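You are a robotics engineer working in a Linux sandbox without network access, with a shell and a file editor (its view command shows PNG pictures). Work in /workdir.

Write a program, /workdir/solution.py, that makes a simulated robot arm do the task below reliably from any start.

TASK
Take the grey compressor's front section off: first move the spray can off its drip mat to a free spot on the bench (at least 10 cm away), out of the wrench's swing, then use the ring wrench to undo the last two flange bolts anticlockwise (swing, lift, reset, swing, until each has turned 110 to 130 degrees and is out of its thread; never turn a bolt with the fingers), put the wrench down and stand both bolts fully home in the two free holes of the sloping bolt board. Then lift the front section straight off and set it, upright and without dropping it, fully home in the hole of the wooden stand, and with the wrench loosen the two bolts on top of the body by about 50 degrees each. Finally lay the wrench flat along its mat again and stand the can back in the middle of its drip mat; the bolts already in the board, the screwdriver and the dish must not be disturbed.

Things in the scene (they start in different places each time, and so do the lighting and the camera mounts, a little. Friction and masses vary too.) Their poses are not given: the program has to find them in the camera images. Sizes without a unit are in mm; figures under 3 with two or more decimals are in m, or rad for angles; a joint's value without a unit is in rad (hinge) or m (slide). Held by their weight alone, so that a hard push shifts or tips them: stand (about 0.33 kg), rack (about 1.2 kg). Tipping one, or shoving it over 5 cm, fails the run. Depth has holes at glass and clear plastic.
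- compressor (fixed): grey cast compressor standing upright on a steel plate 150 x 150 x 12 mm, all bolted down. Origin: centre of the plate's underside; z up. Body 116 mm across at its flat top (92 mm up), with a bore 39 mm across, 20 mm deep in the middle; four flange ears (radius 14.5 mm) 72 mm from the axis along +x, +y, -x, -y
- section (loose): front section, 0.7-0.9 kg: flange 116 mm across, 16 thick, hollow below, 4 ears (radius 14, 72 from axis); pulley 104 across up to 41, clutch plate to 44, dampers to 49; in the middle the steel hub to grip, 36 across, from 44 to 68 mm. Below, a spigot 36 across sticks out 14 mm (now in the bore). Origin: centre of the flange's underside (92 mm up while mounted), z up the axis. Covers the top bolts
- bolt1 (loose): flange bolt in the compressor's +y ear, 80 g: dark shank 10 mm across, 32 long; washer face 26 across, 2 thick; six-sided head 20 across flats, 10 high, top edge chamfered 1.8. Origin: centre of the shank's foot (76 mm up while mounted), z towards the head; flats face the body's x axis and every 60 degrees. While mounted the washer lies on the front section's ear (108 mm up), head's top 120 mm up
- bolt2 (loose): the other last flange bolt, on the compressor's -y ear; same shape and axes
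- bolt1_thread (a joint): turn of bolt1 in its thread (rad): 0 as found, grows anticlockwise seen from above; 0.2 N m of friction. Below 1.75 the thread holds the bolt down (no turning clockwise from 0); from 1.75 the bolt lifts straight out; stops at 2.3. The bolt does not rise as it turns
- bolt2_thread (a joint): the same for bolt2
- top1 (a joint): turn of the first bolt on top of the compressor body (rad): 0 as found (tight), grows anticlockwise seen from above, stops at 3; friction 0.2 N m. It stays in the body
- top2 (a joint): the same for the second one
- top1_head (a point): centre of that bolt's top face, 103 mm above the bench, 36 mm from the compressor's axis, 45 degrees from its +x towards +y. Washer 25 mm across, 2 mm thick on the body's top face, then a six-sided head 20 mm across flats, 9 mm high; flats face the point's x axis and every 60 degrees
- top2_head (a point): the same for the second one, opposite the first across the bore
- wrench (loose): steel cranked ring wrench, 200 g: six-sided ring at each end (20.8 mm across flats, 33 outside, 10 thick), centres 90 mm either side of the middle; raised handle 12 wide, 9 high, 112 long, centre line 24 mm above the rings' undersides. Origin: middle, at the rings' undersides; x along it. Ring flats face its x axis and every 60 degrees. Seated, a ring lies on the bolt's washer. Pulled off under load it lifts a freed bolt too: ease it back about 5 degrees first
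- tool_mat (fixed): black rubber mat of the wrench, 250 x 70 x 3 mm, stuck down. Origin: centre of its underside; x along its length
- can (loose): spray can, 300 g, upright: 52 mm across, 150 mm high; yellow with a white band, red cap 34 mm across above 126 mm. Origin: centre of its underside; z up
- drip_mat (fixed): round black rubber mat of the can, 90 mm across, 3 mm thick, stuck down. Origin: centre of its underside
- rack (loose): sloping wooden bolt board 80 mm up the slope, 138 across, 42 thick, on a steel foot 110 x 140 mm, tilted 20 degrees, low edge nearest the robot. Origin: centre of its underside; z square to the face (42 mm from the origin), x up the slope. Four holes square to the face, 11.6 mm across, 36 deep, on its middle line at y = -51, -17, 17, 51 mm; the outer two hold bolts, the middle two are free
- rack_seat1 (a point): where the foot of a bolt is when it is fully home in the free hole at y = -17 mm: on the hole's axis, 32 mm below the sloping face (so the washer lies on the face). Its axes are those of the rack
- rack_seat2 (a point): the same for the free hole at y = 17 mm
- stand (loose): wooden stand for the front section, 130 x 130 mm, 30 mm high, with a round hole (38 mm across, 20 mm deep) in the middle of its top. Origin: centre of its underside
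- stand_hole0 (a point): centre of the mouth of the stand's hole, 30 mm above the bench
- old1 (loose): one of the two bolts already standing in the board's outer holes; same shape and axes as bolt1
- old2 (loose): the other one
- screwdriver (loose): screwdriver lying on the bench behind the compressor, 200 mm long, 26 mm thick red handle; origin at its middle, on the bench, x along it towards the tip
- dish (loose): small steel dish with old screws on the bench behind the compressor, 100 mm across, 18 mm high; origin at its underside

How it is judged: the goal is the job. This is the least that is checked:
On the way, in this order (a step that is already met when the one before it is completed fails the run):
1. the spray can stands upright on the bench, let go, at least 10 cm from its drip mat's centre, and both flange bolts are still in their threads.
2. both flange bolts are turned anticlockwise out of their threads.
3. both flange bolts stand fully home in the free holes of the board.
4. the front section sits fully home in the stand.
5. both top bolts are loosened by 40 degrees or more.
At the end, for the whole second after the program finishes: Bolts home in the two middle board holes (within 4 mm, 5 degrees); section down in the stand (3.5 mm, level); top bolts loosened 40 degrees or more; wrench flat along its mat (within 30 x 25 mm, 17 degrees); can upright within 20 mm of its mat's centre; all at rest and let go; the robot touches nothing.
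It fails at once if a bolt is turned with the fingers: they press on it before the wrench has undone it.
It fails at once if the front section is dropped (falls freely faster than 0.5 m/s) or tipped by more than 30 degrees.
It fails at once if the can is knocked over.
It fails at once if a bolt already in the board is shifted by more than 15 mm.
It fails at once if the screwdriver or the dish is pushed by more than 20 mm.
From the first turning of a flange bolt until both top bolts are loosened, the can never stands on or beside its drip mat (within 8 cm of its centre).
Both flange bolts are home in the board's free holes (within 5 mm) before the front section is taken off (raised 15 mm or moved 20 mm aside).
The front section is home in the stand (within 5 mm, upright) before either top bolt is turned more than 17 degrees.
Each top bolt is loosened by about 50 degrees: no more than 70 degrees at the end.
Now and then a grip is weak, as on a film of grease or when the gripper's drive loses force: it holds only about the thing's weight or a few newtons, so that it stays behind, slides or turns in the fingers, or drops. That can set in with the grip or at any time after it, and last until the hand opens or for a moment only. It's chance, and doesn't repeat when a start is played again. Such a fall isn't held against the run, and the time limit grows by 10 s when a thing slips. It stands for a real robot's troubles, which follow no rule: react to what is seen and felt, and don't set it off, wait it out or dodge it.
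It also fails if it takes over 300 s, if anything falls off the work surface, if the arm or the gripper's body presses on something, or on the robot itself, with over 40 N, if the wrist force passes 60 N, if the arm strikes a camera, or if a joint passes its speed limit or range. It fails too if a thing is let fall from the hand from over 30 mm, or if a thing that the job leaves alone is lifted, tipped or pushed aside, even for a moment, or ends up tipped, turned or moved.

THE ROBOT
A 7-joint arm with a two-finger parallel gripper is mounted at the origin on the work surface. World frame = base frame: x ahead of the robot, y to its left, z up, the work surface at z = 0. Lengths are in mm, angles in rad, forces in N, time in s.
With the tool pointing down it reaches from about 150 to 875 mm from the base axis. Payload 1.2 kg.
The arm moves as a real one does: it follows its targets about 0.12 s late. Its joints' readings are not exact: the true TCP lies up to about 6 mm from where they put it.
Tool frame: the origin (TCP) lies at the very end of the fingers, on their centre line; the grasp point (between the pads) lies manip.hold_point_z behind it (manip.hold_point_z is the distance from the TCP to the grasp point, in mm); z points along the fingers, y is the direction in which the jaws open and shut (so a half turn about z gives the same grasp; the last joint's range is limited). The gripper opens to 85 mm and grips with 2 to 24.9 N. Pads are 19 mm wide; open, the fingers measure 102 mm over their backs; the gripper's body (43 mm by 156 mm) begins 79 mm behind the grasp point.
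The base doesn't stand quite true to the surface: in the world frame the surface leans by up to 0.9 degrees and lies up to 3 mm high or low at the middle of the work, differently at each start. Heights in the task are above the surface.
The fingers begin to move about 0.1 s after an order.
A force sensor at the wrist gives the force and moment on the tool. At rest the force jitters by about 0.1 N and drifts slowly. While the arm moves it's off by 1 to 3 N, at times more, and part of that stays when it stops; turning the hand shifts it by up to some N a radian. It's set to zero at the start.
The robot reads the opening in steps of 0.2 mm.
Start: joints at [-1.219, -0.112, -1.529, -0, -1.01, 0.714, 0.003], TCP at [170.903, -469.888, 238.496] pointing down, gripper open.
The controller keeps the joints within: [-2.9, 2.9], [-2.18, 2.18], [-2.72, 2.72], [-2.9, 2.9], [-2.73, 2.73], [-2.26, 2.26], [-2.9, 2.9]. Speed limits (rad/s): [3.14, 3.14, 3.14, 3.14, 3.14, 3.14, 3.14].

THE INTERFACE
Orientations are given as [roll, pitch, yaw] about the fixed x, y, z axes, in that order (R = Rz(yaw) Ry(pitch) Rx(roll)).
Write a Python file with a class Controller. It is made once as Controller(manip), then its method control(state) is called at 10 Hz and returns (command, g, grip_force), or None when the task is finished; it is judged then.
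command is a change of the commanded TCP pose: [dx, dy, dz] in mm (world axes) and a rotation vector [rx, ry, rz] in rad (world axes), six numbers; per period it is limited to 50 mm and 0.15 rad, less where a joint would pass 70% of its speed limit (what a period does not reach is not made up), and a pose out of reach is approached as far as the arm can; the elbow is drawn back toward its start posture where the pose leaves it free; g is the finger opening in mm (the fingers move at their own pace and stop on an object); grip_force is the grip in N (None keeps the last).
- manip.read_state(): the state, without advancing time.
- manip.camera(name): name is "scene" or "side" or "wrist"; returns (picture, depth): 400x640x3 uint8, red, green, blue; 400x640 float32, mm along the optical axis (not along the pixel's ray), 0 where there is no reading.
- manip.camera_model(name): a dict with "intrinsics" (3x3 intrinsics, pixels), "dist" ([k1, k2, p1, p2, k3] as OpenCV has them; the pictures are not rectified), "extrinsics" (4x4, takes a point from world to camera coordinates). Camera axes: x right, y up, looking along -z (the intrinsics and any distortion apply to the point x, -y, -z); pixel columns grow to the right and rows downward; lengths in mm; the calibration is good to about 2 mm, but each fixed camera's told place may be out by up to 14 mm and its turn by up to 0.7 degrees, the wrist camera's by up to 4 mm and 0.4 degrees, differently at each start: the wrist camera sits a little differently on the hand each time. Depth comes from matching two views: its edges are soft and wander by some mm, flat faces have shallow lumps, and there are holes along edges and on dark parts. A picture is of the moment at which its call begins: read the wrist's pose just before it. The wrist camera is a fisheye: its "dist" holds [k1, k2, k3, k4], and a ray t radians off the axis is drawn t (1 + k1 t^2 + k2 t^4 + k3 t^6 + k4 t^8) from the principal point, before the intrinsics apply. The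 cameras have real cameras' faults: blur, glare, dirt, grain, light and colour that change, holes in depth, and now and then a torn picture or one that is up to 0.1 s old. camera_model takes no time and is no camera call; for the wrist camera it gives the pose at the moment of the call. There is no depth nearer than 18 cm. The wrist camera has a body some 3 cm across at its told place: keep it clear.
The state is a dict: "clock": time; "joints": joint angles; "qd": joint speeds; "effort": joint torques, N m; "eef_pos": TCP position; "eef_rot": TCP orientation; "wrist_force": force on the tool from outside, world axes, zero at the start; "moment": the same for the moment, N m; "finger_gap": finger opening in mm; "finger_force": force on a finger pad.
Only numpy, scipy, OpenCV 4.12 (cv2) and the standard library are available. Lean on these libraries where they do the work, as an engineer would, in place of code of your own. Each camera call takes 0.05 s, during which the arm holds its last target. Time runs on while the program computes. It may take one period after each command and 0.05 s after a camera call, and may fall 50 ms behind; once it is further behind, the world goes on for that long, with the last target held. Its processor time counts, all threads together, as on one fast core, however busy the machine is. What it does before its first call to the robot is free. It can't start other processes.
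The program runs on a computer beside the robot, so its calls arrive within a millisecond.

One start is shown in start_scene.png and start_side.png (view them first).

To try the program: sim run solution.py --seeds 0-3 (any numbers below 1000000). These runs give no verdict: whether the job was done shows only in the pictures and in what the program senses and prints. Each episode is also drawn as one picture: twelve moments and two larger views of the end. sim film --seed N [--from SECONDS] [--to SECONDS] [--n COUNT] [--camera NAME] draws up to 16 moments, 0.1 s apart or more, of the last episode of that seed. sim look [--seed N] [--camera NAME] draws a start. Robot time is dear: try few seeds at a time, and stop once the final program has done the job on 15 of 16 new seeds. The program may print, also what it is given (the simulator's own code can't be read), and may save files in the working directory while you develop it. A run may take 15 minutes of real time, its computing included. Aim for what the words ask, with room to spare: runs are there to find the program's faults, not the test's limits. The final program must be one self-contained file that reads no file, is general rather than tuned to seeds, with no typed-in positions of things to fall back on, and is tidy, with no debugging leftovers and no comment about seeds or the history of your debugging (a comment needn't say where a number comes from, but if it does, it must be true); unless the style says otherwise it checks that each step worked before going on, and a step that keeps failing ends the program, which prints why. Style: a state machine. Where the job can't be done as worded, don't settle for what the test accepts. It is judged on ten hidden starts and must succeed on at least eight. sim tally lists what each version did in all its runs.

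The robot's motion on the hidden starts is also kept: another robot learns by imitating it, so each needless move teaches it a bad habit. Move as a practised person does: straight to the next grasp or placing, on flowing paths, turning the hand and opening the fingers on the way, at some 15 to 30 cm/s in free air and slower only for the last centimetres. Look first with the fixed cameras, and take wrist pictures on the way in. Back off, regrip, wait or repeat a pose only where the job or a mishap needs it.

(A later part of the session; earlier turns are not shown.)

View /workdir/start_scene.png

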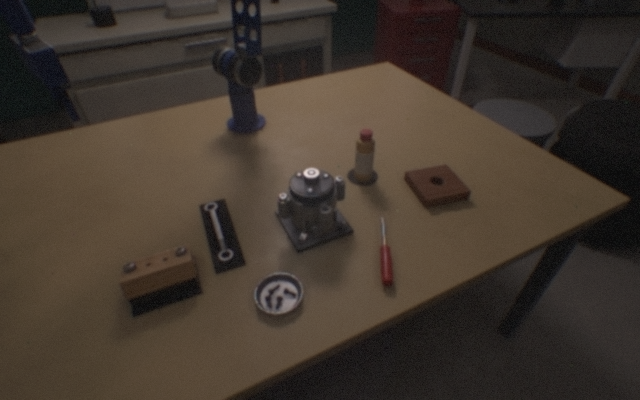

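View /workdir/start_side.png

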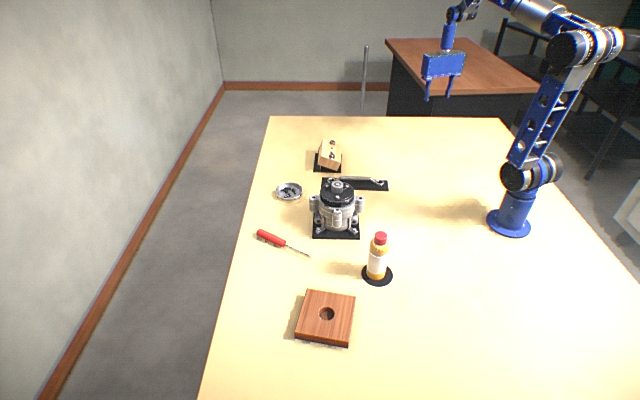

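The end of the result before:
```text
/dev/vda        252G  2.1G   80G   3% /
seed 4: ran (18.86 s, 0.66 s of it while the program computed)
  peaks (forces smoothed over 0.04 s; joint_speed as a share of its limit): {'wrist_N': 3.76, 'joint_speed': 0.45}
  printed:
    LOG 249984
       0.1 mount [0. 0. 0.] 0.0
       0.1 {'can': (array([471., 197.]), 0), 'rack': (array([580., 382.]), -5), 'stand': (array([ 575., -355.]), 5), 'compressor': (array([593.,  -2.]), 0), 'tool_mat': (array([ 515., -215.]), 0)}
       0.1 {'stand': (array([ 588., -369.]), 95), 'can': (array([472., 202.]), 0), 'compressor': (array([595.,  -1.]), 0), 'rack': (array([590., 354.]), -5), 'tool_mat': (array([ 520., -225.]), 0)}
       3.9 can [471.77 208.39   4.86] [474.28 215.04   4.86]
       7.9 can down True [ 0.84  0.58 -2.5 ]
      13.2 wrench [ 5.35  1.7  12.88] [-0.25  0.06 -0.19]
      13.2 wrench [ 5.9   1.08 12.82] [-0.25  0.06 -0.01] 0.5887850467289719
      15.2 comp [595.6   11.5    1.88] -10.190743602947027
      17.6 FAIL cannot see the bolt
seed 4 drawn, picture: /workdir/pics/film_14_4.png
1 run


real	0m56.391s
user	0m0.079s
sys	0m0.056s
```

```bash
cd /workdir; python3 dev/lib.py v 4 0 20; python3 dev/lib.py tr 4 5 18 | awk 'NR<32 || NR>68'
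```

View /workdir/pics/a.png

```text
5.06 471.2 208.6  90.8 h0.1 |e  -0.6   0.2   0.9 |r  -0.0   0.1   0.1 |F   0.2   0.4  -0.4 |M   0.04  -0.01  -0.00 |84.5 0.0
5.16 471.8 208.6  90.2 h0.0 |e  -0.0   0.2   0.4 |r   0.0  -0.0   0.0 |F   0.3   0.3  -0.1 |M   0.03  -0.00  -0.00 |76.7 0.0
5.26 472.0 208.5  90.3 h0.0 |e   0.2   0.1   0.4 |r   0.0  -0.0   0.0 |F   0.3   0.1   0.0 |M   0.02   0.01   0.00 |64.2 0.0
5.36 471.7 207.8  90.3 h0.1 |e  -0.1  -0.6   0.5 |r  -0.1   0.1   0.1 |F   0.4  -0.0  -0.6 |M  -0.18  -0.05   0.01 |51.5 23.7
5.46 472.0 207.5  90.3 h0.1 |e   0.2  -0.9   0.4 |r  -0.0   0.0   0.1 |F  -0.1   0.7   0.7 |M   0.25   0.06   0.02 |51.5 24.9
5.56 471.8 207.6  90.3 h0.1 |e   0.0  -0.7  -2.8 |r  -0.1   0.1   0.1 |F   0.5   0.0   0.7 |M  -0.02  -0.02   0.01 |51.5 24.9
5.66 471.7 207.5  90.4 h-0.0 |e  -0.0  -0.9 -11.0 |r  -0.0   0.0  -0.0 |F   1.0   1.3  -3.0 |M   0.16  -0.11   0.00 |51.5 24.9
5.76 466.4 205.6  94.3 h-0.2 |e  -4.2  -4.4 -15.4 |r  -0.4   0.9  -0.1 |F  -0.1  -0.3  -3.4 |M  -0.03   0.07  -0.01 |51.5 24.9
5.86 469.1 207.4 103.2 h-0.3 |e   1.4  -8.3 -10.4 |r  -0.2   0.4  -0.3 |F   0.1  -0.4  -2.9 |M   0.01  -0.02   0.01 |51.5 24.9
5.96 470.6 210.8 110.5 h-0.6 |e   8.3 -14.7  -3.5 |r  -0.3  -0.2  -0.6 |F   0.9  -0.9  -2.4 |M  -0.05  -0.09  -0.00 |51.5 24.9
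6.06 462.5 222.9 112.5 h-0.5 |e   8.4 -17.7  -1.5 |r  -0.1   0.2  -0.5 |F   1.1  -0.4  -3.3 |M  -0.06  -0.04  -0.01 |51.5 24.9
6.16 453.7 239.0 113.2 h-0.3 |e   9.9 -20.4  -0.8 |r  -0.0   0.3  -0.3 |F   0.6  -0.5  -3.7 |M  -0.01  -0.02  -0.02 |51.5 24.9
6.26 444.9 257.9 113.3 h-0.3 |e  11.3 -20.5  -0.7 |r   0.1   0.1  -0.3 |F   0.2   0.0  -3.2 |M   0.02  -0.00   0.01 |51.5 24.9
6.36 434.3 276.8 114.6 h-0.3 |e  11.1 -20.6   0.6 |r   0.1  -0.0  -0.3 |F  -0.5  -0.1  -3.1 |M   0.03  -0.00  -0.01 |51.5 24.9
6.46 422.9 295.5 115.5 h-0.2 |e   9.9 -20.8   1.4 |r   0.1   0.1  -0.2 |F   0.0  -0.4  -3.5 |M   0.02  -0.00   0.01 |51.5 24.9
6.56 411.9 314.8 115.6 h-0.1 |e   9.2 -20.5   1.5 |r   0.0   0.1  -0.1 |F   0.8   0.4  -2.9 |M   0.02  -0.00   0.00 |51.5 24.9
6.66 401.1 334.6 115.8 h0.0 |e   8.6 -19.6   1.6 |r   0.1   0.1   0.0 |F   0.1  -0.3  -2.8 |M   0.03  -0.01   0.00 |51.5 24.9
6.76 389.8 354.4 115.9 h0.2 |e   7.0 -17.8   1.7 |r   0.1   0.1   0.2 |F  -0.5   1.3  -3.5 |M   0.13   0.06  -0.01 |51.5 24.9
6.86 380.4 371.7 115.9 h0.2 |e   4.7 -13.4   1.7 |r   0.1   0.1   0.2 |F  -0.2   0.7  -3.1 |M   0.08   0.05   0.00 |51.5 24.9
6.96 373.9 385.7 115.7 h0.2 |e   2.4  -7.2   2.5 |r   0.3  -0.0   0.2 |F   0.3   0.4  -2.5 |M   0.08   0.06  -0.01 |51.5 24.9
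7.06 370.2 393.8 114.0 h0.2 |e   0.7  -2.7   6.1 |r   0.3  -0.0   0.2 |F   0.1   0.4  -2.3 |M   0.10   0.03  -0.01 |51.5 24.9
7.16 368.4 396.6 109.8 h0.1 |e  -0.9  -0.3  10.4 |r   0.0   0.1   0.1 |F   0.1   0.2  -3.0 |M   0.05   0.05  -0.01 |51.5 24.9
7.26 370.5 399.0 103.9 h0.0 |e   1.3   2.2   9.6 |r   0.3  -0.2   0.0 |F   0.2   0.3  -2.7 |M   0.04  -0.01   0.01 |51.5 24.9
7.36 370.3 398.6  97.7 h0.0 |e   1.0   1.7   5.4 |r   0.2  -0.2   0.0 |F   0.5   0.1  -3.0 |M   0.04  -0.00  -0.00 |51.5 24.9
7.46 368.3 396.5  93.6 h0.0 |e  -1.0  -0.5   3.3 |r  -0.2   0.2   0.0 |F  -0.2  -0.1  -2.9 |M  -0.05   0.07  -0.00 |51.5 24.9
7.56 369.5 397.7  91.2 h0.0 |e   0.3   0.8   2.9 |r   0.1  -0.1   0.0 |F   0.3   0.3  -2.7 |M   0.05  -0.00   0.01 |51.5 24.9
7.66 370.1 398.1  89.1 h-0.0 |e   0.8   1.2   2.8 |r   0.2  -0.2  -0.0 |F   0.5   0.6  -2.6 |M   0.06  -0.02   0.01 |51.5 24.9
7.76 370.0 397.5  87.8 h0.2 |e   0.7   0.6   3.5 |r   0.1  -0.1   0.2 |F   0.9  -0.1   0.9 |M   0.04   0.01  -0.00 |51.5 24.9
7.86 370.1 397.5  87.8 h0.2 |e   0.8   0.6  -0.0 |r   0.1  -0.1   0.2 |F   0.4  -0.1   2.8 |M   0.02   0.08  -0.00 |51.5 24.9
7.96 370.1 397.5  87.8 h0.2 |e   0.8   0.6  -0.0 |r   0.1  -0.1   0.2 |F   0.4   0.1   2.9 |M   0.07   0.03   0.00 |51.5 24.9
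8.06 369.5 397.0  87.5 h0.1 |e   0.2   0.1  -0.3 |r   0.0  -0.0   0.1 |F   0.6   0.3   0.2 |M   0.04   0.00  -0.01 |59.4 0.0
11.86 519.9 -214.8 118.0 h0.0 |e  -0.1   0.2  10.5 |r   0.0   0.1   0.0 |F   0.1  -0.1  -0.2 |M   0.03  -0.01  -0.00 |84.5 0.0
12.01 519.4 -214.6 107.1 h-0.0 |e  -3.8   0.5   8.9 |r   0.1   0.2   0.2 |F  -0.3  -0.1   0.8 |M   0.04   0.05  -0.01 |84.5 0.0
12.11 523.6 -215.5  98.8 h-0.2 |e  -4.4  -0.2  15.3 |r   0.0  -0.0   0.3 |F   0.3  -0.0   0.5 |M   0.02   0.00  -0.00 |76.7 0.0
12.21 528.3 -215.6  84.7 h-0.5 |e  -6.1  -0.2  20.3 |r   0.0  -0.0   0.4 |F  -0.3   0.2   0.5 |M   0.03   0.01   0.00 |64.2 0.0
12.31 534.2 -215.8  66.6 h-0.9 |e  -3.4  -0.4  18.3 |r  -0.0  -0.2   0.3 |F  -0.3   0.1  -0.1 |M   0.03  -0.01   0.01 |51.3 0.0
12.41 537.0 -215.6  50.3 h-1.1 |e  -1.1  -0.0  12.8 |r  -0.0  -0.1   0.1 |F   0.3  -0.1  -0.5 |M   0.03  -0.01  -0.00 |39.3 0.0
12.51 537.7 -215.4  38.5 h-1.2 |e  -0.4   0.2   9.3 |r   0.0   0.0   0.0 |F   0.5  -0.2  -0.0 |M   0.03  -0.01  -0.01 |36.5 0.0
12.61 538.2 -215.5  29.9 h-1.2 |e   0.1   0.1   8.5 |r   0.0  -0.0   0.0 |F   0.5   0.5   0.0 |M   0.03  -0.01  -0.00 |36.0 0.0
12.71 538.2 -215.6  22.9 h-1.2 |e   0.1   0.0   4.4 |r   0.0  -0.0  -0.0 |F   0.3   0.2  -0.2 |M   0.02  -0.01   0.00 |36.0 0.0
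12.81 537.9 -215.5  19.4 h-1.2 |e  -0.2   0.1   0.9 |r   0.0   0.0  -0.0 |F   0.4  -0.0   0.0 |M   0.03  -0.00   0.00 |36.0 0.0
12.91 538.2 -215.6  18.9 h-1.2 |e   0.1  -0.0   0.3 |r  -0.0  -0.0  -0.0 |F   0.2   0.0   0.1 |M   0.03   0.00  -0.01 |28.0 0.0
13.01 538.3 -215.7  18.9 h-1.2 |e   0.3  -0.2   0.3 |r  -0.0  -0.0  -0.0 |F  -0.1   0.3   1.8 |M  -0.31   0.05  -0.00 |15.5 1.8
13.11 538.4 -217.3  18.9 h-1.4 |e   0.3  -1.7   0.4 |r  -0.3  -0.1  -0.3 |F   0.2  -0.8   0.0 |M  -0.15   0.00  -0.03 |11.8 24.9
13.21 538.4 -217.2  18.9 h-1.4 |e   0.3  -1.7   0.4 |r  -0.2  -0.1  -0.2 |F   0.4  -0.5   0.4 |M  -0.17  -0.00  -0.06 |11.8 24.9
13.36 538.4 -217.0  18.9 h-1.3 |e   0.3  -1.4  -3.0 |r  -0.2  -0.1  -0.1 |F   0.4  -0.6   0.1 |M  -0.14  -0.06  -0.06 |11.8 24.9
13.46 536.7 -214.9  19.0 h-1.2 |e  -1.4   0.6 -12.4 |r   0.1   0.2  -0.0 |F   1.5  -1.1  -2.3 |M  -0.13  -0.17  -0.00 |11.8 24.9
13.56 530.7 -209.2  24.4 h-0.9 |e  -7.0   6.0 -23.1 |r   0.7   1.3   0.3 |F  -1.0   1.4  -3.7 |M   0.16   0.10  -0.01 |11.8 24.9
13.66 536.4 -210.6  41.3 h-0.6 |e  -1.5   4.8 -27.2 |r   0.3   0.4   0.5 |F   0.1   0.3  -3.0 |M  -0.01  -0.09  -0.01 |11.8 24.9
13.76 538.5 -211.4  64.3 h-0.7 |e   0.5   4.1 -25.8 |r   0.2   0.2   0.5 |F  -0.6  -0.3  -2.7 |M   0.03  -0.01   0.00 |11.8 24.9
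13.86 539.1 -212.7  87.4 h-0.8 |e   1.0   2.8 -24.5 |r   0.1   0.0   0.4 |F   0.7  -0.3  -2.7 |M   0.02  -0.02  -0.01 |11.8 24.9
13.96 538.9 -214.3 109.9 h-1.0 |e   0.8  -0.5 -23.6 |r   0.0  -0.1   0.2 |F  -0.0   0.1  -2.2 |M   0.02  -0.02   0.00 |11.8 24.9
14.06 537.5 -215.9 131.4 h-1.4 |e  -0.4  -8.2 -22.0 |r  -0.0  -0.1  -0.3 |F   0.6   0.9  -2.6 |M   0.05  -0.03  -0.00 |11.8 24.9
14.16 536.3 -213.2 151.2 h-1.6 |e  -1.3 -16.4 -18.2 |r  -0.4   0.0  -0.5 |F   0.5  -0.5  -2.3 |M  -0.09   0.01   0.01 |11.8 24.9
14.26 537.9 -199.0 167.5 h-1.4 |e   0.1 -17.9 -13.5 |r   0.1  -0.1  -0.4 |F   0.8   0.4  -2.1 |M   0.11  -0.07  -0.00 |11.8 24.9
14.36 538.0 -182.8 179.3 h-1.2 |e   0.3 -21.7  -9.0 |r   0.0  -0.1  -0.3 |F  -0.0  -0.9  -1.9 |M  -0.05  -0.00  -0.00 |11.8 24.9
14.46 538.4 -162.6 187.7 h-0.9 |e   0.5 -23.0  -3.8 |r   0.1  -0.0  -0.2 |F   0.0  -0.9  -1.5 |M   0.02  -0.01   0.01 |11.8 24.9
14.56 539.7 -141.5 194.5 h-0.7 |e   1.8 -23.4   0.7 |r   0.1  -0.2  -0.1 |F   0.5  -0.5  -1.4 |M   0.02  -0.01  -0.01 |11.8 24.9
14.66 541.0 -120.0 197.6 h-0.6 |e   3.0 -23.5   1.5 |r   0.0  -0.4  -0.1 |F   0.9  -0.1  -1.9 |M   0.02  -0.04   0.01 |11.8 24.9
14.76 540.3 -98.1 199.8 h-0.5 |e   2.2 -23.1   1.5 |r   0.1  -0.3  -0.1 |F   0.3  -0.5  -2.2 |M   0.02  -0.01  -0.01 |11.8 24.9
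14.86 539.9 -76.3 202.1 h-0.4 |e   1.7 -23.0   1.5 |r   0.1  -0.2  -0.2 |F   0.5  -0.3  -2.7 |M   0.03  -0.01  -0.01 |11.8 24.9
14.96 539.9 -54.8 204.4 h-0.4 |e   1.7 -21.3   1.6 |r   0.1  -0.2  -0.3 |F  -0.1   0.2  -2.4 |M   0.03  -0.01  -0.01 |11.8 24.9
15.06 540.0 -33.6 206.4 h-0.2 |e   1.6 -14.0   2.2 |r   0.1  -0.2  -0.2 |F   0.0  -0.0  -2.5 |M   0.03  -0.01  -0.02 |11.8 24.9
15.16 540.0 -17.7 207.6 h0.1 |e   1.6  -5.7   2.6 |r   0.1  -0.2   0.1 |F   0.3   0.6  -2.8 |M   0.08  -0.02   0.01 |11.8 24.9
15.31 539.1  -9.7 206.8 h-0.1 |e  -0.7  -3.8   2.3 |r   0.0  -0.1   2.4 |F   0.6  -0.2  -2.8 |M  -0.00  -0.00  -0.00 |11.8 24.9
15.41 539.0  -6.9 206.8 h-2.6 |e  -2.6 -10.6   2.9 |r   0.0  -0.0   3.8 |F   0.3  -0.3  -1.9 |M   0.02  -0.01   0.01 |11.8 24.9
15.51 539.2  -2.0 204.7 h-6.4 |e  -3.8 -19.2   1.6 |r  -0.4   0.1   5.2 |F   0.2  -0.7  -2.5 |M  -0.04  -0.01  -0.00 |11.8 24.9
15.61 541.3  12.9 202.7 h-11.5 |e  -3.5 -20.3   0.8 |r  -0.1   0.3   6.4 |F  -0.1   1.4  -2.5 |M   0.17   0.05  -0.01 |11.8 24.9
15.71 545.2  28.2 201.6 h-17.3 |e  -1.1 -20.8   0.8 |r  -0.1   0.2   6.9 |F   0.1  -0.3  -2.2 |M   0.08   0.02  -0.01 |11.8 24.9
15.81 549.6  43.5 200.5 h-23.6 |e   2.1 -20.7   0.8 |r  -0.0   0.1   6.9 |F  -0.6   0.0  -2.4 |M   0.02   0.01  -0.02 |11.8 24.9
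15.91 553.8  58.9 199.5 h-30.1 |e   5.0 -20.3   0.9 |r   0.0   0.0   6.8 |F   0.1  -0.0  -2.7 |M   0.03   0.00  -0.01 |11.8 24.9
16.01 557.3  74.2 198.3 h-36.6 |e   7.3 -19.9   0.8 |r  -0.0   0.1   6.6 |F   0.4  -0.8  -2.8 |M   0.02  -0.01  -0.00 |11.8 24.9
16.11 561.1  89.7 197.2 h-42.9 |e   9.6 -19.0   0.8 |r  -0.0   0.0   6.7 |F   0.2  -0.1  -2.7 |M   0.02   0.01  -0.00 |11.8 24.9
16.21 564.8 105.2 196.1 h-49.2 |e  11.7 -17.7   0.8 |r  -0.0   0.0   6.7 |F  -1.0  -0.5  -2.2 |M   0.01   0.01  -0.00 |11.8 24.9
16.31 568.4 120.6 195.0 h-55.3 |e  12.1 -14.8   0.7 |r  -0.0   0.0   5.9 |F   0.3   0.0  -2.8 |M   0.04   0.01  -0.02 |11.8 24.9
16.41 571.2 135.5 194.0 h-60.4 |e   9.2 -10.7   0.5 |r  -0.0   0.0   4.7 |F  -0.4   0.0  -2.6 |M   0.02   0.01  -0.01 |11.8 24.9
16.51 573.2 147.6 192.8 h-64.4 |e   5.2  -7.3   3.0 |r  -0.0   0.0   3.5 |F  -0.4   0.3  -2.2 |M   0.04   0.02  -0.01 |11.8 24.9
16.61 574.9 154.3 189.4 h-67.3 |e   3.4  -5.4   7.6 |r  -0.0   0.0   2.2 |F   1.0   0.4  -2.3 |M   0.03   0.02  -0.00 |11.8 24.9
16.71 576.2 158.8 184.4 h-69.1 |e   1.2  -3.4  14.9 |r  -0.0   0.0   1.1 |F   0.1   0.1  -1.6 |M  -0.02   0.03  -0.01 |11.8 24.9
16.81 579.4 161.5 173.8 h-69.9 |e  -0.1   0.7  18.6 |r   0.4  -0.0   0.3 |F  -0.7  -0.1  -1.4 |M   0.02   0.03  -0.00 |11.8 24.9
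16.91 579.1 161.6 159.5 h-70.2 |e  -0.3   0.4  13.6 |r   0.2   0.0   0.0 |F  -0.2   0.1  -2.2 |M  -0.01   0.01  -0.00 |11.8 24.9
17.01 576.8 160.9 148.4 h-70.2 |e  -0.4  -2.1   5.7 |r  -0.3   0.0  -0.0 |F  -0.1  -0.0  -2.8 |M  -0.05   0.03   0.01 |11.8 24.9
17.11 578.3 161.3 143.8 h-70.2 |e  -0.3  -0.4   1.1 |r  -0.1   0.0  -0.0 |F  -0.3  -0.1  -2.6 |M   0.01   0.02  -0.00 |11.8 24.9
17.26 579.6 161.6 143.2 h-70.2 |e  -0.2   0.9   0.5 |r   0.2  -0.0  -0.0 |F  -0.0  -0.0  -2.3 |M  -0.00   0.01  -0.01 |11.8 24.9
17.41 579.0 161.4 143.2 h-70.2 |e  -0.2   0.2   0.4 |r   0.0  -0.0  -0.0 |F  -0.3  -0.0  -2.2 |M   0.00   0.01   0.00 |11.8 24.9
17.56 578.8 161.4 143.0 h-70.2 |e  -0.2   0.0   0.3 |r   0.0  -0.0  -0.0 |F  -0.3   0.3  -2.2 |M   0.01   0.03   0.00 |11.8 24.9
```

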